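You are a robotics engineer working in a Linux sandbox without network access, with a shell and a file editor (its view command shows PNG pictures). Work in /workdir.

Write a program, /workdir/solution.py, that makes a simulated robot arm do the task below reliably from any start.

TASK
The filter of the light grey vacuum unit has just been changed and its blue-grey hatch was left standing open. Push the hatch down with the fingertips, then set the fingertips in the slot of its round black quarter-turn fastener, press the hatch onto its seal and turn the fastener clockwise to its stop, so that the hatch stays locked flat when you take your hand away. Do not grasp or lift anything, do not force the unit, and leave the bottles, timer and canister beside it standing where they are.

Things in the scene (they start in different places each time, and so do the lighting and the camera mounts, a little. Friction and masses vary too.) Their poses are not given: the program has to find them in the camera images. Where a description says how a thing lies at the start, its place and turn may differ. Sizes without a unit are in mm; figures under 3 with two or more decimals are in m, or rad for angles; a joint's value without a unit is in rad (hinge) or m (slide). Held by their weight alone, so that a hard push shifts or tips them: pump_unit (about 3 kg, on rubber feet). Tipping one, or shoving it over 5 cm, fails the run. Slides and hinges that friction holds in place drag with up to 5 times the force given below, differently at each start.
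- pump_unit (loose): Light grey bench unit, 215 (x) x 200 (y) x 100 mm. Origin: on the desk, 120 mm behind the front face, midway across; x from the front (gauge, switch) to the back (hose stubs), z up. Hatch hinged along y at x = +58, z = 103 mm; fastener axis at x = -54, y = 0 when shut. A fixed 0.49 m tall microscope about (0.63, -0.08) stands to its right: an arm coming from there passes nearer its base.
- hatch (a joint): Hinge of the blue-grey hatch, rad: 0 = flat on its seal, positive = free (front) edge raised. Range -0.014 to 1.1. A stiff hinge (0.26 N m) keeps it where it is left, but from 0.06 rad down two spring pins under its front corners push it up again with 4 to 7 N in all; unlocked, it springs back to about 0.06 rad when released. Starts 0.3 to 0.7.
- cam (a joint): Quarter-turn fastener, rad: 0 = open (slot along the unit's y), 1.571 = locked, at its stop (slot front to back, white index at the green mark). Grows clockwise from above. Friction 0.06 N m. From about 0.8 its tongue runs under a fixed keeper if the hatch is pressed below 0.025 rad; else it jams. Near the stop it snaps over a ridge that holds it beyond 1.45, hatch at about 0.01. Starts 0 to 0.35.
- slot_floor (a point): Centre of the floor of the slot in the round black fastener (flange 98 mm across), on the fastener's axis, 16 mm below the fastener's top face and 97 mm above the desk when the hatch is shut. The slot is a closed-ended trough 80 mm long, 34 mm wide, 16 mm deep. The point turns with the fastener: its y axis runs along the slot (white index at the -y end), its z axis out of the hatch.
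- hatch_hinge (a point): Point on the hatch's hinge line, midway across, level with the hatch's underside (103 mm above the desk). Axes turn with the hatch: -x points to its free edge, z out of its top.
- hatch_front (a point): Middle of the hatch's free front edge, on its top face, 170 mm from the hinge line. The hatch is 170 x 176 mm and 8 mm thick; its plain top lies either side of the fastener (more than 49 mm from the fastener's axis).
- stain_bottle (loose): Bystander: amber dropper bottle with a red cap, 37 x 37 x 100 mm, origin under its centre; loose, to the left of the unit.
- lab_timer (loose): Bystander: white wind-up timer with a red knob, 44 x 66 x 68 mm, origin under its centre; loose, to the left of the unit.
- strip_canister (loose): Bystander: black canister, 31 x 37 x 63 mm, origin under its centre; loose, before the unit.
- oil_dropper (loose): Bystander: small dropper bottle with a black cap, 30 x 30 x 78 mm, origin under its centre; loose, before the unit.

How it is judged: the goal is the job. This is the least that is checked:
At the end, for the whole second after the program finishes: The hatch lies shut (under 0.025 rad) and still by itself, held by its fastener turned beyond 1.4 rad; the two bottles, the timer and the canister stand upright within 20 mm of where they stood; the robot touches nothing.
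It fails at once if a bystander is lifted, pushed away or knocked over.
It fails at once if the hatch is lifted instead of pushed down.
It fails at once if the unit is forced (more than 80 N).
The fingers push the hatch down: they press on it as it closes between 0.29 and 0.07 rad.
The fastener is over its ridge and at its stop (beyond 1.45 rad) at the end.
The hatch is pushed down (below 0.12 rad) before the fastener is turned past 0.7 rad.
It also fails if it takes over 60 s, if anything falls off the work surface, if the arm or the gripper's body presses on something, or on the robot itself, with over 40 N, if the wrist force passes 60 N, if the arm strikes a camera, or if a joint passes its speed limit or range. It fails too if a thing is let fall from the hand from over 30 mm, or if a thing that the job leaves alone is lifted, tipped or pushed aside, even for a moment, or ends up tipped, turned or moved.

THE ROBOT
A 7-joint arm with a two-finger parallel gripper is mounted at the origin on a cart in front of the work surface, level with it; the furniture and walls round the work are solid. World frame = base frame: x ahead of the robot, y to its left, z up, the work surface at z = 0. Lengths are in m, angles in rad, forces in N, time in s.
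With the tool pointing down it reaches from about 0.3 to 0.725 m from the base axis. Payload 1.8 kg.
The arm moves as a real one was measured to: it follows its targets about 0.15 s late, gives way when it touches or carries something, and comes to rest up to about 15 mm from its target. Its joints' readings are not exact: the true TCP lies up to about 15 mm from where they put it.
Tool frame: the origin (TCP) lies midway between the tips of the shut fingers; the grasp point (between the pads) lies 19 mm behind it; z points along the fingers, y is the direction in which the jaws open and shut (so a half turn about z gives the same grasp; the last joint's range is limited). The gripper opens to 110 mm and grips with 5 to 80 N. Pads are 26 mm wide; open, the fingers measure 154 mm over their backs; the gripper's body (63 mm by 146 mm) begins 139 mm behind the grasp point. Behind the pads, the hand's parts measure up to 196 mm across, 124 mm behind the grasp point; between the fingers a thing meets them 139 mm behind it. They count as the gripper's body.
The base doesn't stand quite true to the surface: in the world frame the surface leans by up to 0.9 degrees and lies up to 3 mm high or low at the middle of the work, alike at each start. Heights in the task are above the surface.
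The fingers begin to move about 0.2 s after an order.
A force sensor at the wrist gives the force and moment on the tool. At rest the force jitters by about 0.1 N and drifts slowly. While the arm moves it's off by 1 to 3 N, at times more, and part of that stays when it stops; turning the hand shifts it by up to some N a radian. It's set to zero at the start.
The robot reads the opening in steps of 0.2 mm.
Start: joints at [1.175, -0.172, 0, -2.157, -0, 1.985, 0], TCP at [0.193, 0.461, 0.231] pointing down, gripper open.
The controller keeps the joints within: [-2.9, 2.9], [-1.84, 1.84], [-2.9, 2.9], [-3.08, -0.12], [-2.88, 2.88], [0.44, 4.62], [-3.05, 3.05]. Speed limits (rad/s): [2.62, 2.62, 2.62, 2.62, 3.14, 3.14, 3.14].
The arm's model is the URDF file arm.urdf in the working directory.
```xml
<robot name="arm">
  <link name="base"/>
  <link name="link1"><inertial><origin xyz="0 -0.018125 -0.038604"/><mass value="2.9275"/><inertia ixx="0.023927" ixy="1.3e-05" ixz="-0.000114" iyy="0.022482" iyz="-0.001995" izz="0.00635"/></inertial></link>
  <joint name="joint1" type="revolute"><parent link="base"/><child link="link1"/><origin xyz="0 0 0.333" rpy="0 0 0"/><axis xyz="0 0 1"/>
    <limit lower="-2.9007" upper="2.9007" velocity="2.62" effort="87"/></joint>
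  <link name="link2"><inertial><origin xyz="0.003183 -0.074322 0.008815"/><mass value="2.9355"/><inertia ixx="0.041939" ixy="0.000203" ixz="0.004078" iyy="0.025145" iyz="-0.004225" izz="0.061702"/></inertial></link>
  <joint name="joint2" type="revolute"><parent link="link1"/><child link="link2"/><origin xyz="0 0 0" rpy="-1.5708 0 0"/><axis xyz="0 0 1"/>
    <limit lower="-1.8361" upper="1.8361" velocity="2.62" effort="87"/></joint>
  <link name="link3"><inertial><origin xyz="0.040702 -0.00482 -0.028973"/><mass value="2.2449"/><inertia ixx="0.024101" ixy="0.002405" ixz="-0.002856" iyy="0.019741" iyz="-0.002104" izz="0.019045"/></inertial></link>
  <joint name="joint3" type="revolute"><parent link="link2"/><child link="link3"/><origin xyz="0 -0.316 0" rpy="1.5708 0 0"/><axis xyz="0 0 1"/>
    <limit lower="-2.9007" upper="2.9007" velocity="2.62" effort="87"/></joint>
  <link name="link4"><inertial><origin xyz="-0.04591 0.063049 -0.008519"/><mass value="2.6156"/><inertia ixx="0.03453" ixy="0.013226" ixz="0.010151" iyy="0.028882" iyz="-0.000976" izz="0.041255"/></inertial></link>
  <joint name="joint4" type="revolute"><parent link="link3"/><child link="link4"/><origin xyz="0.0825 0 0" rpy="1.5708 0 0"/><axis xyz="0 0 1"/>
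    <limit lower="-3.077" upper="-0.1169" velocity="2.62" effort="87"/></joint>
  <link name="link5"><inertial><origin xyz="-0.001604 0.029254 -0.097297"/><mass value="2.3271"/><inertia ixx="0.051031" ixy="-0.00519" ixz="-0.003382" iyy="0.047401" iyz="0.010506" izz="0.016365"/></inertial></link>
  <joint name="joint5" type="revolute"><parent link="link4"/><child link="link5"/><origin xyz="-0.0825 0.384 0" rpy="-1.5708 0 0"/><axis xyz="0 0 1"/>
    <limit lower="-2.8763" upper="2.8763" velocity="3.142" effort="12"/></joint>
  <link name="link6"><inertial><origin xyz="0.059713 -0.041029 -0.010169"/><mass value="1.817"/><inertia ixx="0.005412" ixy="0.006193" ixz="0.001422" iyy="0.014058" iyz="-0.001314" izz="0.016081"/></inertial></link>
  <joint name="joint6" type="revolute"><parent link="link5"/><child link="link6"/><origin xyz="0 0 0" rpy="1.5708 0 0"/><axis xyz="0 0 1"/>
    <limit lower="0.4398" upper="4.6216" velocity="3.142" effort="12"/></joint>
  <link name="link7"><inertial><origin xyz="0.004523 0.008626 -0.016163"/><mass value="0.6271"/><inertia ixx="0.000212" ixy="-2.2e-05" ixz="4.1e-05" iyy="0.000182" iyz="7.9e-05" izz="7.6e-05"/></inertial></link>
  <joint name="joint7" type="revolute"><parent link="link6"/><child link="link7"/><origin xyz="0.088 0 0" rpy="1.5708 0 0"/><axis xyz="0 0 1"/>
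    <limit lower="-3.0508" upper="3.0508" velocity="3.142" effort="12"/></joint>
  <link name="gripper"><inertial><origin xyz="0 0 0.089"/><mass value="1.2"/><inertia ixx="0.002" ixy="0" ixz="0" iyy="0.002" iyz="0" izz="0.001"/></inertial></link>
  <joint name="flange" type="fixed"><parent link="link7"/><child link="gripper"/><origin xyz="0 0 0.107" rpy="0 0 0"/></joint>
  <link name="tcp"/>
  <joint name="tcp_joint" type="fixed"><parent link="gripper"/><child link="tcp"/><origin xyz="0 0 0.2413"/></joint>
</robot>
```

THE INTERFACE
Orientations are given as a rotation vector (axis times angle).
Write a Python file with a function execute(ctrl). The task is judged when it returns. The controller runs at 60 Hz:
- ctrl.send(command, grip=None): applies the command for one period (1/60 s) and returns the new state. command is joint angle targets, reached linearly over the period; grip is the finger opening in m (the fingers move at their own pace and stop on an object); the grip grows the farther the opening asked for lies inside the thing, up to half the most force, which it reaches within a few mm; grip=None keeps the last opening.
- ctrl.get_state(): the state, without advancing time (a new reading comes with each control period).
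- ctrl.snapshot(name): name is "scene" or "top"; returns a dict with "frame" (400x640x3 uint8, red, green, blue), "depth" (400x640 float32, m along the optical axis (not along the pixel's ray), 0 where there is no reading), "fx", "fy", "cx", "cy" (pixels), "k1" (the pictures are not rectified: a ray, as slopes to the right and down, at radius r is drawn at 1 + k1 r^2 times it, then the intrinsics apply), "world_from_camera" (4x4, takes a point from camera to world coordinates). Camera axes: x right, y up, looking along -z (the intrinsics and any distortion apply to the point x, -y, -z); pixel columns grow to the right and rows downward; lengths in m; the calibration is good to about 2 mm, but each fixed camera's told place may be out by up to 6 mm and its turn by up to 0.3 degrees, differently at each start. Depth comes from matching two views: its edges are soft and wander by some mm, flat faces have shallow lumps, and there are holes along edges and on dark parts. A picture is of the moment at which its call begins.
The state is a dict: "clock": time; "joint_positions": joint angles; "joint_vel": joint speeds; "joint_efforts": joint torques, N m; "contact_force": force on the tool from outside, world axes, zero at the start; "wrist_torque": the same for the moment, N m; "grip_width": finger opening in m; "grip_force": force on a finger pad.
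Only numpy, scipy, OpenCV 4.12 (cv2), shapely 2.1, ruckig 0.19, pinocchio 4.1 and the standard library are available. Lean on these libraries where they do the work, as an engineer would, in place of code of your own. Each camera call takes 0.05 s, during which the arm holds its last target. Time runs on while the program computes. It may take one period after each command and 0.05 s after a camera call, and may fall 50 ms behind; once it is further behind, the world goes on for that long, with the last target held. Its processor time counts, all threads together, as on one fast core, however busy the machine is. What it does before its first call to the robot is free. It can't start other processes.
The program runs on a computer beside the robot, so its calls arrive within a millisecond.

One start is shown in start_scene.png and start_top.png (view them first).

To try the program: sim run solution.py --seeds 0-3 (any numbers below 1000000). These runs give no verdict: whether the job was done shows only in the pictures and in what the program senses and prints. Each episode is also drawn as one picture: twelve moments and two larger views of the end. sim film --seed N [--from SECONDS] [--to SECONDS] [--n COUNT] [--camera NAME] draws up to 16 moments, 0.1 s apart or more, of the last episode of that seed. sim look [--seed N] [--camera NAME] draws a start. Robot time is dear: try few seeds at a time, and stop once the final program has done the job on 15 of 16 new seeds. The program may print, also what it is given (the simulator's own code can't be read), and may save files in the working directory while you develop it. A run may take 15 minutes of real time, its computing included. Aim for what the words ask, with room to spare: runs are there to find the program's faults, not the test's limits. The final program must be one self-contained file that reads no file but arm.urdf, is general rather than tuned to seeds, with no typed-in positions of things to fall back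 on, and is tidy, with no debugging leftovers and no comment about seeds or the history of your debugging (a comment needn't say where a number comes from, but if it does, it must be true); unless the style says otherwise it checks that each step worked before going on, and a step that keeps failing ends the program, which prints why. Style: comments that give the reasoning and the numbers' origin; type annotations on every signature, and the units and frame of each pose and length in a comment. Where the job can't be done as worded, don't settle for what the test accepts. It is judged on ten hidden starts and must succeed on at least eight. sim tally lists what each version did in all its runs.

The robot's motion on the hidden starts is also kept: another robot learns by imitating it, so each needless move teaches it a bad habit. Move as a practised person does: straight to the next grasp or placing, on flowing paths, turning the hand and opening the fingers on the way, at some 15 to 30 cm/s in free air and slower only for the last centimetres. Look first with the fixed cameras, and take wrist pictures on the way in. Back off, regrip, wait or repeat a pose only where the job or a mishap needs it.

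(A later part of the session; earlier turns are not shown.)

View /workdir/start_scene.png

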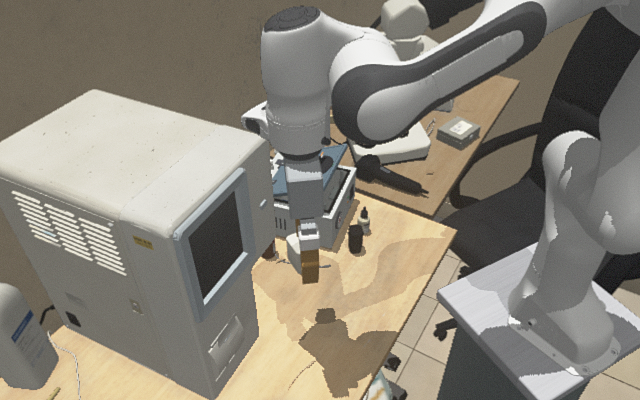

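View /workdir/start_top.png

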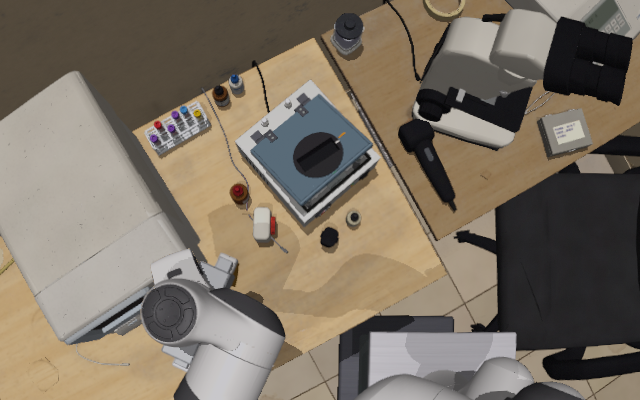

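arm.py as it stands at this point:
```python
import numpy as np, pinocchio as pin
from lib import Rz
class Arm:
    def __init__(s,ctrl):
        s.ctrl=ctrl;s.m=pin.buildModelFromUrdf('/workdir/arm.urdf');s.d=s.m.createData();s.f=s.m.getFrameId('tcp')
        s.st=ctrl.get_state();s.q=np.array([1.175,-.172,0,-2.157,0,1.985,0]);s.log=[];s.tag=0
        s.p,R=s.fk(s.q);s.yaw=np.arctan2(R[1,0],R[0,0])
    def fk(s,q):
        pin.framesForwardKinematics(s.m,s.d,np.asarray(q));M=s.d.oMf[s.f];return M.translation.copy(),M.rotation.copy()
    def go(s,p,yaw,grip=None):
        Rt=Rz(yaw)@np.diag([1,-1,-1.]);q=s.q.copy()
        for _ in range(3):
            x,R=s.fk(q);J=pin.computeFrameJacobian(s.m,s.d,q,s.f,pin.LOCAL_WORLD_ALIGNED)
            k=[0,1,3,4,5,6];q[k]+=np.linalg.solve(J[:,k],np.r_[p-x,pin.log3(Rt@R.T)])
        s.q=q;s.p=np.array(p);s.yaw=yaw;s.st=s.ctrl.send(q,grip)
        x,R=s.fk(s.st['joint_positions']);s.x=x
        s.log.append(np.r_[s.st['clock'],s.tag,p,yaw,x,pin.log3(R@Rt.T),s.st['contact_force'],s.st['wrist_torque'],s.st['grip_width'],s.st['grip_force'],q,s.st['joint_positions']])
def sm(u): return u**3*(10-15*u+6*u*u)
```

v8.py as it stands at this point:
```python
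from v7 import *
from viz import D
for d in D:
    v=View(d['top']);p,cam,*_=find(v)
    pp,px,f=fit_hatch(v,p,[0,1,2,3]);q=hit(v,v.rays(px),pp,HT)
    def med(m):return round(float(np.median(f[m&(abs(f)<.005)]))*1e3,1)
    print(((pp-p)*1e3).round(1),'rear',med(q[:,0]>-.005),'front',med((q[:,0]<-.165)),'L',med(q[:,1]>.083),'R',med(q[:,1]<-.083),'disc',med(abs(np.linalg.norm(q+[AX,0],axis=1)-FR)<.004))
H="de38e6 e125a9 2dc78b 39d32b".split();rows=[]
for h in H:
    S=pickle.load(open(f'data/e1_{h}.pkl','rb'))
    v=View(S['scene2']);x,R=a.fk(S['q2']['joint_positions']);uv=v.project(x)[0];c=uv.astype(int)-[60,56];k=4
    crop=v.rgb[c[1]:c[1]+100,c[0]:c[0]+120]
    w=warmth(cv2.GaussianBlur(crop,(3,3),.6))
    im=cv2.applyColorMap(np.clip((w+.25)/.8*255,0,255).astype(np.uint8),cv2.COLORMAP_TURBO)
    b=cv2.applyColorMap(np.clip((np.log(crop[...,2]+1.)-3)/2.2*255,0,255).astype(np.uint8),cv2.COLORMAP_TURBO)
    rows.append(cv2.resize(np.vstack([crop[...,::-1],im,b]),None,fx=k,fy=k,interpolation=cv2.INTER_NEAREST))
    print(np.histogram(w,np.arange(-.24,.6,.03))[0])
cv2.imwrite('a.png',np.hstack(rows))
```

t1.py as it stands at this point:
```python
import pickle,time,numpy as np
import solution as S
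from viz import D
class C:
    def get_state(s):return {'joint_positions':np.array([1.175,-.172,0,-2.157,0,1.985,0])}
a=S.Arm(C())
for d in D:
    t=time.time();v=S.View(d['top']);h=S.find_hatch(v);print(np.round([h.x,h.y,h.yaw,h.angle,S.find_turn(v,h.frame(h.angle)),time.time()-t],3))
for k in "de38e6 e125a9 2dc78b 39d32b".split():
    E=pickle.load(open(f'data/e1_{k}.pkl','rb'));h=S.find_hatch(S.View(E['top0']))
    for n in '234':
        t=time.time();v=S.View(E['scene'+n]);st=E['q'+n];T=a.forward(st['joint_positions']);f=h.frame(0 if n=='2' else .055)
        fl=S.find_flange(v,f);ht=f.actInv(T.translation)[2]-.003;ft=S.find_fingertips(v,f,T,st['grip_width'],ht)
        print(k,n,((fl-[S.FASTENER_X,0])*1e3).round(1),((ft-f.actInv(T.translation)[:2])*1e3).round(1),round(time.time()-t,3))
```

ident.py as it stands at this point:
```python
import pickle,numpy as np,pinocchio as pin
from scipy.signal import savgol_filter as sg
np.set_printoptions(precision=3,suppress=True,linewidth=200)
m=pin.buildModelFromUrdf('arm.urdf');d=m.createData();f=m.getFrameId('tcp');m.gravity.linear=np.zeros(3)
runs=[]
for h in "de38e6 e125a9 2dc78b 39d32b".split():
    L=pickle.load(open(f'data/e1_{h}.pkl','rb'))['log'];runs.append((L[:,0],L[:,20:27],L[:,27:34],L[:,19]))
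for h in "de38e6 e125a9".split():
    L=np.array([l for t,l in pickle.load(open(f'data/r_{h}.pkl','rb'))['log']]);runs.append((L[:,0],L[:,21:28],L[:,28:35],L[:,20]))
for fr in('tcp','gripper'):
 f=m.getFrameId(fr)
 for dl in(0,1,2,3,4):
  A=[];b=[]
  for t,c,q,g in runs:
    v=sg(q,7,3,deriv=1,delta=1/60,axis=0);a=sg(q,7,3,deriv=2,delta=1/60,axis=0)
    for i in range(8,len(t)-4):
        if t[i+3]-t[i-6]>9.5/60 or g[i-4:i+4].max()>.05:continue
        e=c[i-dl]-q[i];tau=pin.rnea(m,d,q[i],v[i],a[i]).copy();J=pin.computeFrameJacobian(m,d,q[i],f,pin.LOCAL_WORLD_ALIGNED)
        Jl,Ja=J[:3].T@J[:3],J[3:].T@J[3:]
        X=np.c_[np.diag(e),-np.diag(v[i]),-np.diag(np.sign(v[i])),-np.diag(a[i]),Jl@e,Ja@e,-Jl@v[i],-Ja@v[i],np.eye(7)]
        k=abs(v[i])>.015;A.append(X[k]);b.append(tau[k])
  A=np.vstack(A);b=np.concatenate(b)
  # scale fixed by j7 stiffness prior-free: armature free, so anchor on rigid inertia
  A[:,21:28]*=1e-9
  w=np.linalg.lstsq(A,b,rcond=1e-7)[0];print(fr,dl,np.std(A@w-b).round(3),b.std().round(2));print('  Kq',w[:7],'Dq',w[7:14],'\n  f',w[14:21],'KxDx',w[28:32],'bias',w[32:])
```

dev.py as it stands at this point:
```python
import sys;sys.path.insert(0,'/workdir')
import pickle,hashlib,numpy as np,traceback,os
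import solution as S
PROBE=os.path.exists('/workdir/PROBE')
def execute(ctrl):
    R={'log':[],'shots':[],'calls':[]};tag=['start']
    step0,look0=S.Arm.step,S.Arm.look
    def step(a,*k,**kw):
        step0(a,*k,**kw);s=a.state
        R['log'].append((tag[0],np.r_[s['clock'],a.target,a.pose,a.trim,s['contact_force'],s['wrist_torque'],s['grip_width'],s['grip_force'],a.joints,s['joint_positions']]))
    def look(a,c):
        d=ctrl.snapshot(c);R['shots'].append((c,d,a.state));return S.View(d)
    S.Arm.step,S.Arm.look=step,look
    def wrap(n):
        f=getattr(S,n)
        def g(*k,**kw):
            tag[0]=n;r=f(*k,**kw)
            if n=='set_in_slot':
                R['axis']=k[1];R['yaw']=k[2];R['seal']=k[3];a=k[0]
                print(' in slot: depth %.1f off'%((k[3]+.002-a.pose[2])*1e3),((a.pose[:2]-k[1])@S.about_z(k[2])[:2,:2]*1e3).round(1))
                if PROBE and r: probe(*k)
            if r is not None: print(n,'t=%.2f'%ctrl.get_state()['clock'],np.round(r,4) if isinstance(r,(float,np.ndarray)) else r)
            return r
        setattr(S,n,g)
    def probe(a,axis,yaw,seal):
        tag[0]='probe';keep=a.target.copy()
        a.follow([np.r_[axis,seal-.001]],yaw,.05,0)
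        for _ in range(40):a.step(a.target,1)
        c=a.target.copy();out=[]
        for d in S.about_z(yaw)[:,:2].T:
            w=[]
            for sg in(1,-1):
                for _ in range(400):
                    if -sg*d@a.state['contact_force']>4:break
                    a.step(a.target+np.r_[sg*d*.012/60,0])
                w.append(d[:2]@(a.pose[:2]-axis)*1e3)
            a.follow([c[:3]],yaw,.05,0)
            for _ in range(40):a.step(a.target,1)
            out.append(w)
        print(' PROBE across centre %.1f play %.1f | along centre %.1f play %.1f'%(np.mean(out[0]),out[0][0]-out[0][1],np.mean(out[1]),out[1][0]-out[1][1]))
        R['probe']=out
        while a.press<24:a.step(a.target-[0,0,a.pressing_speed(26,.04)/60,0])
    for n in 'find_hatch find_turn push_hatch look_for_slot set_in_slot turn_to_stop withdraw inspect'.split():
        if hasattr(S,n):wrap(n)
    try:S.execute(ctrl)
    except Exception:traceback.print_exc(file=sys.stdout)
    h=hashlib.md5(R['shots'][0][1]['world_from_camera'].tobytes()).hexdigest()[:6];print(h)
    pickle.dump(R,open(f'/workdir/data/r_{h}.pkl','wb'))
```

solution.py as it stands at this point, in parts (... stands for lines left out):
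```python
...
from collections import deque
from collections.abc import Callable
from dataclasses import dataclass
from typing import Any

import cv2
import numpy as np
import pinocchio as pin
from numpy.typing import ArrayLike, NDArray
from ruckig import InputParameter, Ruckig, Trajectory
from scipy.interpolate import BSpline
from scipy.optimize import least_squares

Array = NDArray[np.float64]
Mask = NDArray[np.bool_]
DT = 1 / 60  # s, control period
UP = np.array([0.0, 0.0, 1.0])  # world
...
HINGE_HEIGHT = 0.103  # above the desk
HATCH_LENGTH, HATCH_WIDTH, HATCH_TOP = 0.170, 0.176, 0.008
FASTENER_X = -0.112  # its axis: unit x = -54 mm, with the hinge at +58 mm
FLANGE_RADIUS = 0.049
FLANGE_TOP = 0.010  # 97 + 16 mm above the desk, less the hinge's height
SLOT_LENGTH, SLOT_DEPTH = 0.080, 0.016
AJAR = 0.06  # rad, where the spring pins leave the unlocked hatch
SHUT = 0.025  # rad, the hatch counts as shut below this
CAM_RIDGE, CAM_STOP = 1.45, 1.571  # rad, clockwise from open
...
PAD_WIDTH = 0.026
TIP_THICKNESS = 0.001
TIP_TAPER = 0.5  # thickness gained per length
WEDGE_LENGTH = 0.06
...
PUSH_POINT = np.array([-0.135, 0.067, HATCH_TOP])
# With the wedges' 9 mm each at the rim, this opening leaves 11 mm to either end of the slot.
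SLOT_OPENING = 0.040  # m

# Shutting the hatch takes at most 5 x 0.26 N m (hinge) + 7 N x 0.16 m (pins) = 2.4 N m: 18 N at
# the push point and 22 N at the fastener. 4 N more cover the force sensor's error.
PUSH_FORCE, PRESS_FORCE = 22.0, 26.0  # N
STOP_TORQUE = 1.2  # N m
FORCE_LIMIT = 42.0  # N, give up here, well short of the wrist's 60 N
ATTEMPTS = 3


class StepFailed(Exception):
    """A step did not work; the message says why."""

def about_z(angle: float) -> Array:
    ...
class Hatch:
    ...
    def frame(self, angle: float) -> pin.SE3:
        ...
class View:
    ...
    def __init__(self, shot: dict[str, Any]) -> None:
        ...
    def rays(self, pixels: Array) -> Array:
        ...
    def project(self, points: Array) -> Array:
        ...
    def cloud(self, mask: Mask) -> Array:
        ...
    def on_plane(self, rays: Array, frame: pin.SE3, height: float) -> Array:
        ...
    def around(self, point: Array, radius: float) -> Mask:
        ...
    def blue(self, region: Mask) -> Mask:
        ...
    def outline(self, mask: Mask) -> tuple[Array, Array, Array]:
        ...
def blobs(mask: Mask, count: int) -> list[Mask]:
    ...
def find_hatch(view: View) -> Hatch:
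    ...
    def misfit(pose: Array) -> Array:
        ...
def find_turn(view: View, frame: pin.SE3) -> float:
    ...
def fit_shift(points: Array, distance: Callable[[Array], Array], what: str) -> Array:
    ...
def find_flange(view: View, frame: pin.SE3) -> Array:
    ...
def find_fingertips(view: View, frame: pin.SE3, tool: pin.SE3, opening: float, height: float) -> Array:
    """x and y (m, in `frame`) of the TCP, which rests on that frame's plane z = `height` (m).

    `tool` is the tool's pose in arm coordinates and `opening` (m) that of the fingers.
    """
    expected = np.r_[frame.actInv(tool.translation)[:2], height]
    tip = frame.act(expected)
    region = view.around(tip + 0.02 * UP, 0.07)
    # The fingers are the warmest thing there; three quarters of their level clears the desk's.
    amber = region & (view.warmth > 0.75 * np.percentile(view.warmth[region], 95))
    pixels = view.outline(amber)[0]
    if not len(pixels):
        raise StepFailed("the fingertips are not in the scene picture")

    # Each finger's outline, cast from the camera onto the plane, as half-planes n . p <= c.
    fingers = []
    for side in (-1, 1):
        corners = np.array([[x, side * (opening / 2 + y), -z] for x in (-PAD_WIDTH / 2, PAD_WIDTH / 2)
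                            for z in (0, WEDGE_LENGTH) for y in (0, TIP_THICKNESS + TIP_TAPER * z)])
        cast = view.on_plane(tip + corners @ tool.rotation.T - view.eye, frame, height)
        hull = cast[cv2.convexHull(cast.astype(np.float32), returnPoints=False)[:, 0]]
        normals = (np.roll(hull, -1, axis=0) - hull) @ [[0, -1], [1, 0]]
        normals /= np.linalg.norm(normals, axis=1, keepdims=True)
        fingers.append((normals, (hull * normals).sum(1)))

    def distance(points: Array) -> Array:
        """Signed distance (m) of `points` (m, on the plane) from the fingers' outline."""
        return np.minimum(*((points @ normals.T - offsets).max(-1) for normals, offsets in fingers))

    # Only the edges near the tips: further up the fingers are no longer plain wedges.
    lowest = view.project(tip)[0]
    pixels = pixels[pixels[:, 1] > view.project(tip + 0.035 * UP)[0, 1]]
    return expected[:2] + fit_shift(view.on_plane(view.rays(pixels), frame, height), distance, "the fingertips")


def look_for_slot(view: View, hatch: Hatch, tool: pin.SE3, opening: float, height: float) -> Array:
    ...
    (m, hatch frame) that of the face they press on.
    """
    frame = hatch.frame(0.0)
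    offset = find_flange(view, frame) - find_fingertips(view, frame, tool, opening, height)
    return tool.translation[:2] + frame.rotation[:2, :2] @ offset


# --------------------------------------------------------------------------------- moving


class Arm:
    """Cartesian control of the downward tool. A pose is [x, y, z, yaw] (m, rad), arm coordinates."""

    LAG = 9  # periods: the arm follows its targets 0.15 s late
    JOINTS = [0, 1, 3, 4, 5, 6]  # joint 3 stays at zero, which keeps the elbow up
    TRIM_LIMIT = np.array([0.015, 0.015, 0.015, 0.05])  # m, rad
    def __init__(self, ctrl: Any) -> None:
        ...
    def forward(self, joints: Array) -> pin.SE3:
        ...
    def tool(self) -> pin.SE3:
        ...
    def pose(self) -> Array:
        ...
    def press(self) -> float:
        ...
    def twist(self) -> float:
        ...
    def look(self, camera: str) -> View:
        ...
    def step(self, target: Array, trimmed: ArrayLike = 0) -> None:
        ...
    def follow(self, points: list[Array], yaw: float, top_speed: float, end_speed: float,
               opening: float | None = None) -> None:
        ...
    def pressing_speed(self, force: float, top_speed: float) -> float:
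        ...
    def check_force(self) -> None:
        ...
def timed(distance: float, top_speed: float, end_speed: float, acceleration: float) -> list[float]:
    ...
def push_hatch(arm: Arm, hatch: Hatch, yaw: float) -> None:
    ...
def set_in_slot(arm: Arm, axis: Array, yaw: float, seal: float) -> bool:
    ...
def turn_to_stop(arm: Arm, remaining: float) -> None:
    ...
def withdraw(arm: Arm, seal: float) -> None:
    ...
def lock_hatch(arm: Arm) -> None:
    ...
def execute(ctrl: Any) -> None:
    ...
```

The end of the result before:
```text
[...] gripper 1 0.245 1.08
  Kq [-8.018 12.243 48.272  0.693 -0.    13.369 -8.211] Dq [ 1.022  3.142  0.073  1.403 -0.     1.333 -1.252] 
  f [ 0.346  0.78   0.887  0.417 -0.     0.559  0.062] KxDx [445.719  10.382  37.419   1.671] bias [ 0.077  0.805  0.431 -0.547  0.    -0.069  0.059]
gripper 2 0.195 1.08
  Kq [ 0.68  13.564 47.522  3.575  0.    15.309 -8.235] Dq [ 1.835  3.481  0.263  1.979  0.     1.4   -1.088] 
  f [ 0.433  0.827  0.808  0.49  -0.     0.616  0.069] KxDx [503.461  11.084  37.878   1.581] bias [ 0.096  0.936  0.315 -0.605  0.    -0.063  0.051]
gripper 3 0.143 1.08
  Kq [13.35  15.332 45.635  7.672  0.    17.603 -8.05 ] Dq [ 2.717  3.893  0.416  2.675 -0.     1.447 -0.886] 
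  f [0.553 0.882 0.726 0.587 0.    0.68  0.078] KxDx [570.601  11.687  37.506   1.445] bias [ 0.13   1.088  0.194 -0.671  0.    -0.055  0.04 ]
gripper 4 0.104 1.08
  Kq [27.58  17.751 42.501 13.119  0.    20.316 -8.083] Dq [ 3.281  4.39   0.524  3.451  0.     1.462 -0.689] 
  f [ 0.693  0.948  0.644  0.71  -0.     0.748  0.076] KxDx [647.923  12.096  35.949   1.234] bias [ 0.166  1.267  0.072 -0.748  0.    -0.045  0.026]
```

```bash
cd /workdir; cat > sur.py <<'E'
import pickle,numpy as np,pinocchio as pin
m=pin.buildModelFromUrdf('/workdir/arm.urdf');d=m.createData();f=m.getFrameId('gripper');m.gravity.linear=np.zeros(3)
class Sur:
    def __init__(s,w,q):
        s.Kq,s.Dq,s.f,s.b=w[:7],w[7:14],w[14:21],w[21:28];s.Kx=np.repeat(w[28:30],3);s.Dx=np.repeat(w[30:32],3);s.arm=w[32];s.dl=w[33];s.tf=w[34]
        s.q=np.array(q);s.v=np.zeros(7);s.h=[np.array(q)]*12;s.c=np.array(q);s.fr=np.zeros(7)
    def step(s,c,ext=None):
        s.h=s.h[1:]+[np.array(c)];J=pin.computeFrameJacobian(m,d,s.q,f,pin.LOCAL_WORLD_ALIGNED)
        K=np.diag(s.Kq)+J.T*s.Kx@J;D=np.diag(s.Dq)+J.T*s.Dx@J;M=pin.crba(m,d,s.q);M=np.triu(M)+np.triu(M,1).T+s.arm*np.eye(7)
        h=1/120;A=np.linalg.inv(M+h*D+h*h*K/2);nl=pin.nle(m,d,s.q,s.v)
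        for k in(.5,0):
            x=11-s.dl-k;i=int(x);cc=s.h[i]+(x-i)*(s.h[min(i+1,11)]-s.h[i]);s.c=s.c+(cc-s.c)*(1-np.exp(-h/s.tf))
            v=A@(M@s.v+h*(K@(s.c-s.q)+s.b-nl+s.fr+(0 if ext is None else ext)))
            for _ in range(3):
                for j in range(7):
                    n=min(max(s.fr[j]-v[j]/(h*A[j,j]),-s.f[j]),s.f[j]);v+=A[:,j]*(h*(n-s.fr[j]));s.fr[j]=n
            s.q=s.q+h*v;s.v=v
        return s.q
E
cat > fit.py <<'E'
from sur import *
from scipy.optimize import least_squares
from multiprocessing import Pool
np.set_printoptions(precision=3,suppress=True,linewidth=200)
segs=[]
def add(t,c,q):
    n=np.round(np.diff(t,prepend=t[0]-1/60)*60).astype(int);segs.append((n,c,q))
for h in "de38e6 e125a9 39d32b".split():
    L=pickle.load(open(f'data/e1_{h}.pkl','rb'))['log'];k=np.argmax(L[:,19]>.3)-2;add(L[:k,0],L[:k,20:27],L[:k,27:34])
for h in "de38e6 e125a9".split():
    L=np.array([l for t,l in pickle.load(open(f'data/r_{h}.pkl','rb'))['log']]);k=np.argmax(L[:,20]>.3)-2;add(L[:k,0],L[:k,21:28],L[:k,28:35])
    k=np.nonzero((L[:,20]>.05)&(L[:,0]>3.3)&(L[:,0]<3.7))[0];k0=k[-1]+1 if len(k) else None
    if h=='de38e6':
        k1=k0+np.argmax(L[k0:,20]>.3)-2;segs.append((None,L[k0-12:k1,21:28],L[k0-12:k1,28:35]))
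w0=np.r_[40,30,50,25,35,25,10, 4,6,5,5,3,2,1, .8,1,.7,.8,.7,.8,.4, np.zeros(7),750,15,37,2,.1,4,.02]
sc=np.where(w0==0,.5,w0)
def res(z):
    w=w0+z*sc;w[34]=max(w[34],.002);w[33]=np.clip(w[33],0,9);o=[]
    for n,c,q in segs:
        if n is None:
            s=Sur(w,q[11]);s.h=list(c[:12]);s.c=c[6].copy();s.v=(q[12]-q[10])*30
            o+=[s.step(ci)-qi for ci,qi in zip(c[12:],q[12:])];continue
        s=Sur(w,q[0])
        for i in range(len(c)):
            for _ in range(n[i]-1):s.step(c[i-1])
            o.append(s.step(c[i])-q[i])
    return np.r_[np.ravel(o)*1e3,z*4]
def jac(z):
    r=P.map(res,[z]+[z+.01*e for e in np.eye(len(z))]);return (np.array(r[1:])-r[0]).T/.01
if __name__=='__main__':
    P=Pool(4);print(np.std(res(w0*0)))
    r=least_squares(res,w0*0,jac=jac,max_nfev=20);w=w0+r.x*sc;print(np.std(r.fun));print(w[:28].reshape(4,7),w[28:]);np.save('w.npy',w)
E
time OMP_NUM_THREADS=1 OPENBLAS_NUM_THREADS=1 python fit.py
```

```text
3.7662049707990843
0.4999061539160157
[[34.179 21.2   57.291 16.105 35.    22.395  7.882]
 [ 4.044  5.23   4.529  3.945  3.     1.659  0.723]
 [ 0.852  0.999  0.78   0.741  0.7    0.814  0.428]
 [ 0.059  1.275 -0.032 -0.726  0.001 -0.012 -0.054]] [691.548  13.859  27.652   1.667   0.02    3.925   0.021]

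real	0m30.984s
user	1m41.506s
sys	0m0.264s
```

```bash
cd /workdir; cat > tune.py <<'E'
import numpy as np,pinocchio as pin,sur,solution as S
from collections import deque
from multiprocessing import Pool
w=np.load('w.npy');ft=sur.m.getFrameId('tcp')
class Fake:
    def __init__(s,rng):
        ww=w.copy();ww[14:21]*=rng.uniform(.8,1.25,7);ww[21:28]*=rng.uniform(.7,1.3)
        s.s=sur.Sur(ww,[1.175,-.172,0,-2.157,0,1.985,0]);s.F=np.zeros(3);s.floor=None;s.X=[];s.C=[]
    def get_state(s):return dict(joint_positions=s.s.q.copy(),contact_force=s.F,wrist_torque=np.zeros(3),grip_width=0.)
    def send(s,c,g=None):
        J=pin.computeFrameJacobian(sur.m,sur.d,s.s.q,ft,pin.LOCAL_WORLD_ALIGNED);pin.framesForwardKinematics(sur.m,sur.d,s.s.q);x=sur.d.oMf[ft].translation.copy()
        pen=s.floor(x)-x[2];s.F=np.array([0,0,max(0,pen*4000-60*(J[2]@s.s.v))*(pen>0)])
        s.s.step(c,J[:3].T@s.F);s.X.append(x);s.C.append(np.array(c));return s.get_state()
def episode(seed,verbose=False):
    rng=np.random.default_rng(seed);c=Fake(rng);a=S.Arm(c)
    ax=np.array([rng.uniform(.34,.53),rng.uniform(.24,.32)]);yaw=rng.uniform(.5,1.4);cam=rng.uniform(0,.35)
    h=S.Hatch(*(ax+.112*np.array([np.cos(yaw),np.sin(yaw)])),yaw,rng.uniform(.3,.7))
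    c.floor=lambda x:.119
    S.push_hatch(a,h,yaw-cam);seal=a.pose[2];n=len(c.X);perr=np.linalg.norm(a.pose[:2]-h.frame(0).act(S.PUSH_POINT)[:2])
    c.floor=lambda x:.119 if np.linalg.norm(x[:2]-ax)>.05 else .105
    S.set_in_slot(a,ax,yaw-cam,seal);X=np.array(c.X[n:]);E=(X[:,:2]-ax)@S.about_z(yaw-cam)[:2,:2]*1e3
    k=(np.hypot(*E.T)<50)&(X[:,2]<.1235);k1=k&(X[:,2]>.114)
    if verbose:
        for e,x in list(zip(E,X))[::4]:print(e.round(1),(x[2]*1e3).round(1))
    wig=np.abs(np.diff(E[np.argmax(np.abs(E[:,1])<8):],axis=0)).sum()
    return np.abs(E[k1,0]).max(),np.abs(E[k,1]).max(),len(X)/60,perr*1e3,wig
def score(n=16):
    r=np.array([episode(i) for i in range(n)]);return 'across %.1f/%.1f along %.1f/%.1f t %.2f/%.2f push %.1f/%.1f wig %.0f/%.0f'%tuple(np.c_[r.mean(0),r.max(0)].ravel())
def mk(ki,kp,clip,dead,tau,ff):
    def step(self,target,trimmed=0):
        if not hasattr(self,'mod'):self.mod=self.target.copy();self.recent=deque([self.target]*dead,maxlen=dead);self.P=np.zeros(4);self.dirn=np.zeros(7);self.qr=self.joints.copy()
        self.mod+=(self.recent[0]-self.mod)*S.DT/tau
        e=np.clip(self.mod-self.pose,-clip*np.array([1,1,1,8]),clip*np.array([1,1,1,8]))*trimmed
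        self.trim=self.trim+ki*S.DT*e;self.P+=(kp*e-self.P)*.5
        self.speed=float(np.linalg.norm(target[:3]-self.target[:3])/S.DT);self.target=np.array(target);self.recent.append(self.target)
        def ik(q,command):
            rot=S.about_z(command[3])@np.diag([1.,-1,-1])
            for _ in range(2):
                tool=self.forward(q);J=pin.computeFrameJacobian(self.model,self.data,q,self.tcp,pin.LOCAL_WORLD_ALIGNED)
                q[self.JOINTS]+=np.linalg.solve(J[:,self.JOINTS],np.r_[command[:3]-tool.translation,pin.log3(rot@tool.rotation.T)])
        ik(self.joints,self.target+self.trim+self.P);cmd=self.joints.copy()
        if ff:
            q0=self.qr.copy();ik(self.qr,self.target);self.dirn=np.clip(self.dirn+(self.qr-q0)/ff,-1,1)
            J=pin.computeFrameJacobian(self.model,self.data,self.qr,self.model.getFrameId('gripper'),pin.LOCAL_WORLD_ALIGNED)
            K=np.diag(w[:7])+J.T*np.repeat(w[28:30],3)@J
            cmd+=np.linalg.solve(K,.9*w[14:21]*self.dirn-w[21:28])
        self.state=self.ctrl.send(cmd,self.opening)
    return step
def run(p):
    S.Arm.step=mk(*p);return p,score(12)
if __name__=='__main__':
    ps=[(0,0,.003,6,.1,0),(0,0,.003,6,.1,.003),(0,0,.003,6,.1,.001)]+[(ki,kp,cl,6,.1,ff) for ff in(0,.002) for ki in(0,1,2,3.5) for kp in(0,.5,1) for cl in(.003,.01) if ki or kp]
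    with Pool(4) as P:
        for r in P.imap(run,ps):print(*r)
E
time OMP_NUM_THREADS=1 OPENBLAS_NUM_THREADS=1 python tune.py
```

```text
(0, 0, 0.003, 6, 0.1, 0) across 3.3/5.7 along 2.8/4.6 t 2.50/3.83 push 7.5/9.0 wig 38/41
(0, 0, 0.003, 6, 0.1, 0.003) across 1.9/2.9 along 5.1/8.4 t 2.44/2.57 push 11.8/13.3 wig 40/43
(0, 0, 0.003, 6, 0.1, 0.001) across 2.0/3.0 along 5.1/8.4 t 2.46/2.63 push 11.8/13.3 wig 39/41
(0, 0.5, 0.003, 6, 0.1, 0) across 3.6/7.0 along 2.8/3.9 t 2.48/3.12 push 7.5/9.0 wig 40/44
(0, 0.5, 0.01, 6, 0.1, 0) across 4.7/7.6 along 3.1/4.4 t 2.44/2.75 push 7.5/9.0 wig 43/48
(0, 1, 0.003, 6, 0.1, 0) across 4.8/8.5 along 4.2/5.5 t 2.41/2.50 push 7.5/9.0 wig 48/52
(0, 1, 0.01, 6, 0.1, 0) across 8.4/11.0 along 6.9/8.5 t 2.38/2.42 push 7.5/9.0 wig 70/77
(1, 0, 0.003, 6, 0.1, 0) across 4.2/6.8 along 3.5/6.1 t 2.57/3.83 push 7.0/8.4 wig 39/43
(1, 0, 0.01, 6, 0.1, 0) across 4.5/7.8 along 3.9/6.5 t 2.67/3.77 push 7.8/9.0 wig 40/49
(1, 0.5, 0.003, 6, 0.1, 0) across 4.9/8.9 along 3.5/4.8 t 2.56/3.83 push 7.2/8.6 wig 41/46
(1, 0.5, 0.01, 6, 0.1, 0) across 6.0/9.1 along 4.7/6.1 t 2.44/2.78 push 8.0/9.3 wig 44/49
(1, 1, 0.003, 6, 0.1, 0) across 5.7/9.6 along 5.2/6.8 t 2.43/2.50 push 7.4/8.9 wig 49/56
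(1, 1, 0.01, 6, 0.1, 0) across 9.1/12.1 along 8.7/10.8 t 2.36/2.42 push 8.0/9.2 wig 75/79
(2, 0, 0.003, 6, 0.1, 0) across 5.1/8.3 along 3.8/6.0 t 2.62/3.58 push 7.1/8.6 wig 42/53
(2, 0, 0.01, 6, 0.1, 0) across 5.9/9.3 along 4.1/6.0 t 2.56/3.25 push 10.2/12.3 wig 44/55
(2, 0.5, 0.003, 6, 0.1, 0) across 5.9/10.3 along 4.1/4.8 t 2.55/3.67 push 7.4/8.9 wig 42/48
(2, 0.5, 0.01, 6, 0.1, 0) across 6.9/10.4 along 5.9/7.5 t 2.42/2.67 push 9.8/11.4 wig 48/56
(2, 1, 0.003, 6, 0.1, 0) across 6.5/10.5 along 5.9/7.5 t 2.43/2.48 push 7.8/9.1 wig 52/59
(2, 1, 0.01, 6, 0.1, 0) across 9.5/12.8 along 10.4/13.0 t 2.35/2.38 push 9.3/10.8 wig 80/89
(3.5, 0, 0.003, 6, 0.1, 0) across 6.5/10.2 along 4.4/6.0 t 2.50/3.15 push 8.0/9.7 wig 44/51
(3.5, 0, 0.01, 6, 0.1, 0) across 7.4/10.3 along 5.3/7.8 t 2.55/2.97 push 13.9/18.1 wig 54/69
(3.5, 0.5, 0.003, 6, 0.1, 0) across 7.0/10.8 along 5.0/6.4 t 2.50/3.20 push 8.4/10.3 wig 46/52
(3.5, 0.5, 0.01, 6, 0.1, 0) across 7.4/12.2 along 7.7/9.0 t 2.45/3.05 push 12.1/14.3 wig 60/70
(3.5, 1, 0.003, 6, 0.1, 0) across 7.3/11.5 along 6.8/8.2 t 2.43/2.48 push 8.8/10.4 wig 56/64
(3.5, 1, 0.01, 6, 0.1, 0) across 8.9/13.6 along 12.4/16.2 t 2.32/2.40 push 11.2/12.9 wig 88/117
(0, 0.5, 0.003, 6, 0.1, 0.002) across 1.7/2.8 along 4.2/7.4 t 2.42/2.52 push 11.8/13.3 wig 36/39
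(0, 0.5, 0.01, 6, 0.1, 0.002) across 2.0/2.9 along 4.2/7.4 t 2.42/2.48 push 11.8/13.3 wig 37/41
(0, 1, 0.003, 6, 0.1, 0.002) across 2.0/3.4 along 4.4/7.8 t 2.40/2.48 push 11.8/13.3 wig 37/41
(0, 1, 0.01, 6, 0.1, 0.002) across 4.5/5.4 along 4.9/7.5 t 2.37/2.42 push 11.8/13.3 wig 51/59
(1, 0, 0.003, 6, 0.1, 0.002) across 2.7/4.4 along 3.7/6.0 t 2.42/2.47 push 10.9/12.8 wig 38/44
(1, 0, 0.01, 6, 0.1, 0.002) across 2.5/3.9 along 3.7/5.7 t 2.38/2.43 push 12.0/13.5 wig 36/40
(1, 0.5, 0.003, 6, 0.1, 0.002) across 2.3/4.4 along 3.9/5.9 t 2.38/2.45 push 11.2/12.7 wig 34/38
(1, 0.5, 0.01, 6, 0.1, 0.002) across 2.6/4.7 along 4.1/5.9 t 2.37/2.43 push 11.8/13.4 wig 33/36
(1, 1, 0.003, 6, 0.1, 0.002) across 2.4/5.2 along 5.1/6.0 t 2.36/2.42 push 11.5/12.9 wig 37/40
(1, 1, 0.01, 6, 0.1, 0.002) across 4.7/6.4 along 6.6/8.1 t 2.33/2.38 push 11.7/13.2 wig 50/57
(2, 0, 0.003, 6, 0.1, 0.002) across 2.9/5.0 along 4.1/6.2 t 2.37/2.42 push 11.2/12.6 wig 38/42
(2, 0, 0.01, 6, 0.1, 0.002) across 3.1/4.7 along 4.2/6.4 t 2.34/2.40 push 13.4/15.3 wig 40/44
(2, 0.5, 0.003, 6, 0.1, 0.002) across 2.6/4.9 along 4.5/6.2 t 2.35/2.42 push 11.4/12.6 wig 35/39
(2, 0.5, 0.01, 6, 0.1, 0.002) across 2.7/5.4 along 5.0/6.6 t 2.32/2.40 push 12.5/14.5 wig 33/35
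(2, 1, 0.003, 6, 0.1, 0.002) across 2.9/6.1 along 6.0/6.7 t 2.33/2.40 push 11.7/12.9 wig 39/43
(2, 1, 0.01, 6, 0.1, 0.002) across 4.6/7.4 along 8.8/10.5 t 2.29/2.37 push 12.1/13.6 wig 54/67
(3.5, 0, 0.003, 6, 0.1, 0.002) across 3.0/5.2 along 4.5/7.2 t 2.33/2.38 push 12.4/13.7 wig 41/45
(3.5, 0, 0.01, 6, 0.1, 0.002) across 3.5/5.7 along 5.3/7.8 t 2.31/2.40 push 14.3/18.9 wig 50/60
(3.5, 0.5, 0.003, 6, 0.1, 0.002) across 3.0/5.1 along 5.3/7.4 t 2.32/2.38 push 12.2/14.1 wig 39/43
(3.5, 0.5, 0.01, 6, 0.1, 0.002) across 2.5/5.9 along 6.7/7.7 t 2.28/2.37 push 13.3/16.3 wig 37/44
(3.5, 1, 0.003, 6, 0.1, 0.002) across 3.2/6.4 along 6.7/7.8 t 2.30/2.37 push 12.3/13.9 wig 41/44
(3.5, 1, 0.01, 6, 0.1, 0.002) across 4.6/8.4 along 11.3/14.1 t 2.25/2.32 push 12.9/14.8 wig 72/95

real	0m37.954s
user	2m19.967s
sys	0m0.249s
```

```bash
cd /workdir; sed -i 's/np.abs(E\[k,1\]).max()/np.abs(E[k1,1]).max()/' tune.py; cat > t2.py <<'E'
from tune import *
S.Arm.step=mk(0,0,.003,6,.1,.002)
for s in(0,1):print(episode(s,True))
E
python t2.py
```

```text
[-13.8  61.5] 113.9
[-13.3  61.1] 113.8
[-13.  61.] 113.7
[-13.  61.] 113.7
[-12.9  60.9] 114.0
[-12.4  60.6] 115.1
[-13.3  61.1] 116.5
[-15.6  62.4] 118.1
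[-18.5  63.5] 120.4
[-19.3  62. ] 124.9
[-17.5  56.3] 131.9
[-14.7  47. ] 139.1
[-12.1  36.1] 144.1
[-9.7 24.9] 145.9
[-7.1 14.5] 144.3
[-4.8  6. ] 140.2
[-3.1  0.4] 134.4
[-2.1 -2. ] 128.3
[-1.5 -2. ] 123.5
[-1.2 -1.1] 121.0
[-0.8 -0.4] 120.7
[-0.5 -0.2] 120.7
[-0.7 -0.1] 119.9
[-1.2  0.3] 117.5
[-2.   0.9] 113.7
[-2.6  1.3] 109.0
[-2.9  1.5] 104.1
[-0.9  0.1] 102.4
[ 1.3 -1.5] 103.0
[ 2. -2.] 102.7
[ 2.7 -2.5] 101.7
[ 4.  -3.4] 101.0
[ 5.3 -4.4] 100.5
[ 6.6 -5.3] 99.9
[ 7.9 -6.2] 99.4
[ 9.  -6.9] 99.1
(np.float64(1.8081659243037405), np.float64(2.0305771495565437), 2.3833333333333333, np.float64(10.766065999086722), np.float64(41.882716709119734))
[-23.2  56.5] 113.9
[-22.5  56.2] 113.7
[-22.2  56. ] 113.7
[-22.2  56. ] 113.7
[-22.2  56. ] 113.8
[-22.1  56. ] 114.5
[-23.5  56.6] 116.0
[-26.4  57.8] 117.7
[-30.1  59. ] 119.6
[-31.8  58.5] 123.4
[-29.8  54.2] 129.9
[-25.7  46.5] 137.7
[-21.3  36.7] 144.0
[-16.9  26.5] 147.1
[-12.6  16.9] 146.7
[-8.9  8.8] 143.3
[-5.5  2.7] 137.9
[-2.9 -0.8] 131.5
[-1.5 -1.6] 125.7
[-1.2 -1.1] 122.0
[-1.1 -0.4] 121.2
[-0.7 -0.2] 121.2
[-0.6 -0.2] 121.2
[-0.6 -0.2] 120.2
[-0.9 -0.1] 117.5
[-1.4  0.2] 113.3
[-1.9  0.5] 108.3
[-1.9  0.5] 103.4
[ 0.8 -1. ] 102.5
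[ 2.9 -2.1] 103.1
[ 3.6 -2.5] 102.5
[ 4.6 -3. ] 101.5
[ 6.1 -3.9] 100.9
[ 7.8 -4.7] 100.3
[ 9.3 -5.5] 99.7
[10.7 -6.3] 99.3
[11.9 -7. ] 99.1
(np.float64(1.2759229898111613), np.float64(1.2869001137812421), 2.433333333333333, np.float64(12.977848336749934), np.float64(41.917651806982576))
```

```bash
cd /workdir; python - <<'E'
s=open('solution.py').read()
i=s.index('# --------------------------------------------------------------------------------- moving')
s=s[:i]+'''def look_at_lock(view: View, hatch: Hatch) -> float:
    """The fastener's turn (rad) in a scene picture of the shut hatch."""
    frame = hatch.frame(0.0)
    # Move the top camera's estimate onto what this camera sees, then read the index.
    frame.translation = frame.act(np.r_[find_flange(view, frame) - [FASTENER_X, 0], 0])
    return find_turn(view, frame)


# --------------------------------------------------------------------------------- moving


class Arm:
    """Cartesian control of the downward tool. A pose is [x, y, z, yaw] (m, rad), arm coordinates.

    The arm is a soft spring about its targets, and its joints' friction leaves it some 5 mm off,
    more than the slot allows. With 0.15 s of lag, feedback on that error hunts; so the torques
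    for friction, sag and pressing are fed forward, as offsets to the joint targets.
    """

    JOINTS = [0, 1, 3, 4, 5, 6]  # joint 3 stays at zero, which keeps the elbow up
    # Fitted to logs of free moves of this arm (joint 5 never moves, so its figures are guesses).
    JOINT_STIFFNESS = np.array([34.0, 21.0, 57.0, 16.0, 35.0, 22.0, 8.0])  # N m/rad
    FLANGE_STIFFNESS = np.repeat([690.0, 14.0], 3)  # N/m, N m/rad
    FRICTION = np.array([0.85, 1.0, 0.78, 0.74, 0.7, 0.81, 0.43])  # N m
    SAG = np.array([0.0, 1.28, 0.0, -0.73, 0.0, 0.0, 0.0])  # N m, of uncompensated weight

    def __init__(self, ctrl: Any) -> None:
        self.model = pin.buildModelFromUrdf("arm.urdf")
        self.data = self.model.createData()
        self.tcp, self.flange = self.model.getFrameId("tcp"), self.model.getFrameId("gripper")
        self.ctrl = ctrl
        self.state = ctrl.get_state()
        self.target = self.pose
        self.joints = np.array(self.state["joint_positions"])  # rad, those of the target
        self.heading = np.zeros(7)  # -1 to 1, the way each joint was last asked to move
        self.load = 0.0  # N, downward force fed forward
        self.opening: float | None = None  # m, asked of the fingers

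    def forward(self, joints: Array) -> pin.SE3:
        """World-from-tool transform (m) at `joints` (rad)."""
        pin.framesForwardKinematics(self.model, self.data, joints)
        return self.data.oMf[self.tcp].copy()

    def jacobian(self, frame: int) -> Array:
        """Jacobian of the URDF's `frame` at the target, in world axes."""
        return pin.computeFrameJacobian(self.model, self.data, self.joints, frame, pin.LOCAL_WORLD_ALIGNED)

    @property
    def tool(self) -> pin.SE3:
        """World-from-tool transform (m) by the joint readings."""
        return self.forward(np.asarray(self.state["joint_positions"]))

    @property
    def pose(self) -> Array:
        """The pose by the joint readings."""
        tool = self.tool
        return np.r_[tool.translation, np.arctan2(tool.rotation[1, 0], tool.rotation[0, 0])]

    @property
    def press(self) -> float:
        """Force (N) with which the tool presses down."""
        return float(self.state["contact_force"][2])

    @property
    def twist(self) -> float:
        """Moment (N m) with which the tool twists clockwise."""
        return float(self.state["wrist_torque"][2])

    def look(self, camera: str) -> View:
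        """Take a picture."""
        return View(self.ctrl.snapshot(camera))

    def step(self, target: Array, guarded: bool = True) -> None:
        """Command the pose `target` for one period; if `guarded`, give up on too great a force."""
        self.target = np.array(target)
        before = self.joints.copy()
        rotation = about_z(target[3]) @ np.diag([1.0, -1.0, -1.0])
        for _ in range(2):  # Newton steps; the last target is within a few mm
            tool = self.forward(self.joints)
            miss = np.r_[target[:3] - tool.translation, pin.log3(rotation @ tool.rotation.T)]
            self.joints[self.JOINTS] += np.linalg.solve(self.jacobian(self.tcp)[:, self.JOINTS], miss)

        # The friction term changes sign over 4 mrad of travel, so that it never jumps, and is
        # kept to 90 %, so that it does not drive a joint by itself.
        self.heading = np.clip(self.heading + (self.joints - before) / 0.002, -1, 1)
        torque = 0.9 * self.FRICTION * self.heading - self.SAG - self.load * self.jacobian(self.tcp)[2]
        flange = self.jacobian(self.flange)
        stiffness = np.diag(self.JOINT_STIFFNESS) + flange.T * self.FLANGE_STIFFNESS @ flange
        self.state = self.ctrl.send(self.joints + np.linalg.solve(stiffness, torque), self.opening)

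        force = np.linalg.norm(self.state["contact_force"])
        if guarded and force > FORCE_LIMIT:
            raise StepFailed(f"the hand met {force:.0f} N")

    def follow(self, points: list[Array], yaw: float, top_speed: float, end_speed: float,
               opening: float | None = None, guarded: bool = True) -> None:
        """Glide from the target past `points` to the last of them (m, arm coordinates).

        The path is the B-spline of the points, run at up to `top_speed` and left at `end_speed`
        (m/s). Any load is eased off as it starts. On the way the hand turns to `yaw` (rad) and,
        once the fingers are off the surface, they move to `opening` (m).
        """
        controls = np.array([self.target[:3], *points])
        degree = min(3, len(points))
        knots = np.r_[[0] * degree, np.linspace(0, 1, len(controls) - degree + 1), [1] * degree]
        path = BSpline(knots, controls, degree)(np.linspace(0, 1, 300))
        lengths = np.r_[0, np.cumsum(np.linalg.norm(np.diff(path, axis=0), axis=1))]
        first_yaw = self.target[3]
        for travelled in timed(lengths[-1], top_speed, end_speed, 0.6):
            self.load = max(self.load - LOAD_RELEASE * DT, 0.0)
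            if opening is not None and self.press < TOUCH:
                self.opening = opening
            share = travelled / lengths[-1]
            position = [np.interp(travelled, lengths, axis) for axis in path.T]
            self.step(np.r_[position, first_yaw + (yaw - first_yaw) * share**2 * (3 - 2 * share)], guarded)

    def bear_down(self, force: float) -> None:
        """Stay at the target and raise the load until the tool presses with `force` (N)."""
        for _ in range(int(3 / DT)):
            if self.press > force - 2:  # the rest is already on its way through the lag
                return
            # A time constant of 0.25 s, safely over the lag. Twice the force sends the tool some
            # 20 mm further than expected; with nothing there by then, there is nothing to press.
            self.load = min(self.load + 4.0 * (force - self.press) * DT, 2 * force)
            self.step(self.target)
        raise StepFailed("the fingertips found nothing to press on")


def timed(distance: float, top_speed: float, end_speed: float, acceleration: float) -> list[float]:
    """Positions, one per period, of a jerk-limited move from rest over `distance` (m or rad)."""
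    move, trajectory = InputParameter(1), Trajectory(1)
    move.current_position, move.target_position = [0.0], [distance]
    move.target_velocity, move.max_velocity = [end_speed], [top_speed]
    move.max_acceleration, move.max_jerk = [acceleration], [6 * acceleration]
    Ruckig(1).calculate(move, trajectory)
    return [trajectory.at_time(t)[0][0] for t in np.arange(trajectory.duration, 0, -DT)[::-1]]


# -------------------------------------------------------------------------------- the job


def push_hatch(arm: Arm, hatch: Hatch, yaw: float) -> None:
    """Reach over the hatch and swing it onto its seal, with the hand at `yaw` (rad)."""
    speed = 0.08  # m/s along the arc
    # Join the push point's arc 0.2 rad (27 mm) above the hatch, which covers the errors of
    # camera and arm, and on its tangent, so that the reach flows into the push.
    angle = hatch.angle + 0.2
    frame = hatch.frame(angle)
    entry = frame.act(PUSH_POINT)
    # The hand starts close beside a tall instrument, which a plain swing about the base would
    # hit. So the path sets off between that swing and the line to the base, and rising, to
    # clear the hatch's raised edge.
    start = arm.target[:3]
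    inward = -np.r_[start[:2], 0] / np.linalg.norm(start[:2])
    swing = np.cross(inward, UP) * np.sign(np.cross(inward, UP) @ (entry - start))
    arm.follow([start + 0.10 * inward + 0.07 * swing + 0.04 * UP, entry + 0.07 * frame.rotation[:, 2], entry],
               yaw, 0.28, speed, opening=0.0)

    # Follow the arc, so that the fingertips need not slide; ease off as the force grows.
    while angle > 0 and arm.press < PUSH_FORCE - 4:
        angle += min(speed, 0.005 * (PUSH_FORCE - arm.press)) * DT / PUSH_POINT[0]
        arm.step(np.r_[hatch.frame(angle).act(PUSH_POINT), yaw])
    arm.bear_down(PUSH_FORCE)
    gap = arm.pose[2] - (HINGE_HEIGHT + HATCH_TOP)
    if abs(gap) > 0.018:  # m: 15 mm for the joint readings and 3 mm for the desk's height
        raise StepFailed(f"the push ended {gap * 1e3:+.0f} mm from the shut hatch's height")


def set_in_slot(arm: Arm, axis: Array, yaw: float, seal: float) -> float:
    """Hop into the slot and press there; returns how deep (m) below the shut fastener's top.

    `axis` is the fastener's x and y and `seal` the height of the shut hatch's top (m, arm
    coordinates); `yaw` (rad) lays the fingers' travel along the slot.
    """
    shut_rim = seal + FLANGE_TOP - HATCH_TOP
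    rim = shut_rim - FASTENER_X * AJAR  # the hatch springs up as the fingers leave
    speed = 0.035  # m/s past the rim; faster, the joints' unequal lags bend the descent
    cruise = max(rim + 0.024, arm.target[2])
    arm.follow([np.r_[arm.target[:2], cruise], np.r_[axis, cruise], np.r_[axis, rim + 0.009]],
               yaw, 0.16, speed, opening=SLOT_OPENING)

    across = about_z(yaw)[:, 0]
    patience = 1.0  # s
    while arm.target[2] > shut_rim - SLOT_DEPTH and arm.press < 0.5 * PRESS_FORCE:
        # There are 4 mm to spare on either side. If half of that is used up just above the rim,
        # steer before going on.
        off = across[:2] @ (arm.pose[:2] - axis)
        if rim - 0.002 < arm.target[2] < rim + 0.001 and abs(off) > 0.002 and patience > 0:
            patience -= DT
            velocity = -2.0 * off * across
        else:
            velocity = -speed * UP * (1.0 if arm.target[2] > rim - 0.008 else 1.5)
        arm.step(arm.target + np.r_[velocity * DT, 0])
    arm.bear_down(PRESS_FORCE)
    return float(shut_rim - arm.pose[2])


def turn_to_stop(arm: Arm, open_yaw: float) -> float:
    """Keep pressing and turn clockwise until stopped; returns the least turn (rad) that proves.

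    `open_yaw` (rad) is the hand's yaw for the fully open fastener.
    """
    creep = 0.25  # rad/s; through the lag this adds only about 0.4 N m at the stop
    first_yaw, rest = arm.target[3], arm.twist
    # Turn briskly to just short of where the fingers will bear on the slot's walls, then creep.
    brisk = timed(max(first_yaw - open_yaw + CAM_STOP + BACKLASH - 0.05, 0.05), 1.4, creep, 4.0)
    for turn in np.r_[brisk, brisk[-1] + np.arange(creep * DT, 0.3, creep * DT)]:
        if arm.twist - rest > STOP_TORQUE:
            break
        arm.step(np.r_[arm.target[:3], first_yaw - turn])
    else:
        raise StepFailed("the fastener turned without meeting its stop")
    stopped_yaw = arm.pose[3]

    # Ease off twist and load together, or the fingers would drag on the walls as they leave.
    # The twist is only unwound: pressed fingertips turning back would take the fastener along.
    ticks = max(int(arm.load / LOAD_RELEASE / DT), 6)
    for yaw, load in np.linspace([arm.target[3], arm.load], [stopped_yaw + 0.04, 0.0], ticks):
        arm.load = load
        arm.step(np.r_[arm.target[:3], yaw])
    return float(open_yaw - stopped_yaw - BACKLASH)


def withdraw(arm: Arm) -> None:
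    """Rise 80 mm, clear of the hatch and of the scene camera's view of the fastener."""
    arm.follow([arm.target[:3] + 0.08 * UP], arm.target[3], 0.2, 0.0, guarded=False)


def lock_hatch(arm: Arm) -> None:
    """Do the job; raises StepFailed if it cannot be done."""
    top = arm.look("top")
    hatch = find_hatch(top)
    turn = find_turn(top, hatch.frame(hatch.angle))

    push_hatch(arm, hatch, hatch.yaw - turn)
    seal = arm.pose[2]
    axis = look_for_slot(arm.look("scene"), hatch, arm.tool, arm.state["grip_width"], HATCH_TOP)

    for _ in range(ATTEMPTS):
        depth = set_in_slot(arm, axis, hatch.yaw - turn, seal)
        if depth < SLOT_DEPTH / 4:
            # The fingertips hold the hatch shut by the flange: measure again from there.
            trouble = "the fingertips missed the slot"
            axis = look_for_slot(arm.look("scene"), hatch, arm.tool, arm.state["grip_width"], FLANGE_TOP)
        elif depth < SLOT_DEPTH + FASTENER_X * SHUT:
            trouble = f"the fingertips stuck {(SLOT_DEPTH - depth) * 1e3:.0f} mm too high to turn the fastener"
        else:
            felt = turn_to_stop(arm, hatch.yaw)
            withdraw(arm)
            # Past the ridge the tongue is under its keeper, so the index proves the hatch is held.
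            turn = look_at_lock(arm.look("scene"), hatch)
            if min(felt, turn) > CAM_RIDGE:
                print(f"Locked: the fastener stopped at {felt:.2f} rad and its index shows {turn:.2f} rad.")
                return
            trouble = f"the fastener stopped at {felt:.2f} rad and its index shows {turn:.2f} rad"
        print(f"Not yet: {trouble}.")
    raise StepFailed(f"after {ATTEMPTS} attempts, {trouble}")


def execute(ctrl: Any) -> None:
    """Entry point: lock the hatch, or let go of it and say why not."""
    arm = Arm(ctrl)
    try:
        lock_hatch(arm)
    except StepFailed as failure:
        print(f"Stopped: {failure}.")
        if arm.load > 0 or np.linalg.norm(arm.state["contact_force"]) > TOUCH:
            withdraw(arm)
'''
s=s.replace('from collections import deque\n','').replace('ArrayLike, NDArray','NDArray').replace('    lowest = view.project(tip)[0]\n','')
s=s.replace('''STOP_TORQUE = 1.2  # N m
''','''LOAD_RELEASE = 130.0  # N/s, lets go of such a load in 0.2 s
TOUCH = 4.0  # N, above the force sensor's error in motion
# Measured: turning takes up to 0.3 N m, and the pressed fingertips slip on the slot's floor at
# up to 0.5 N m, until they bear on its walls 0.18 rad later.
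STOP_TORQUE = 0.8  # N m
BACKLASH = 0.18  # rad
''')
open('solution.py','w').write(s)
d=open('dev.py').read()
d=d.replace('a.trim,','a.load*1e-3,0,0,0,').replace('if PROBE and r:','if PROBE and r>.013:').replace('a.step(a.target,1)','a.step(a.target)').replace('range(40)','range(20)').replace('.012/60','.014/60')
d=d.replace("while a.press<24:a.step(a.target-[0,0,a.pressing_speed(26,.04)/60,0])","a.follow([keep[:3]],yaw,.05,0);a.bear_down(26)").replace("withdraw inspect","withdraw look_at_lock")
d=d.replace("if r is not None: print(","if n=='find_hatch':print(np.round([r.x,r.y,r.yaw,r.angle],3))\n            elif r is not None: print(")
open('dev.py','w').write(d)
E
cat > t2.py <<'E'
from tune import *
episode(0,True);print(score(30))
E
python t2.py
```

```text
[-22.9  66.8] 114.0
[-22.9  66.8] 113.8
[-22.3  66.5] 114.0
[-20.7  65.5] 115.7
[-19.1  64.5] 118.1
[-19.5  64.6] 118.9
[-20.5  64.4] 119.6
[-20.3  62. ] 122.9
[-18.3  56.3] 129.4
[-15.3  47.4] 137.1
[-12.3  36.8] 143.8
[-9.6 25.9] 147.5
[-7.  15.7] 147.7
[-4.5  7.1] 144.8
[-2.8  1.3] 139.9
[-1.6 -1.6] 134.4
[-1.2 -2. ] 129.3
[-1.5 -1. ] 125.5
[-1.4 -0.1] 123.6
[-1.3  0.3] 122.7
[-1.4  0.4] 121.9
[-1.6  0.6] 120.6
[-1.9  0.8] 118.6
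[-2.2  1. ] 116.1
[-2.3  1. ] 113.1
[-2.4  1.1] 109.7
[-2.4  1.1] 105.9
[-1.7  0.6] 103.1
[-0.3 -0.4] 102.8
[-0.5 -0.3] 102.0
[-1.1  0.2] 100.8
[-1.4  0.3] 99.9
[-1.5  0.4] 99.5
[-1.6  0.5] 99.2
across 1.6/2.7 along 1.1/1.9 t 2.31/2.60 push 1.2/2.7 wig 24/28
```

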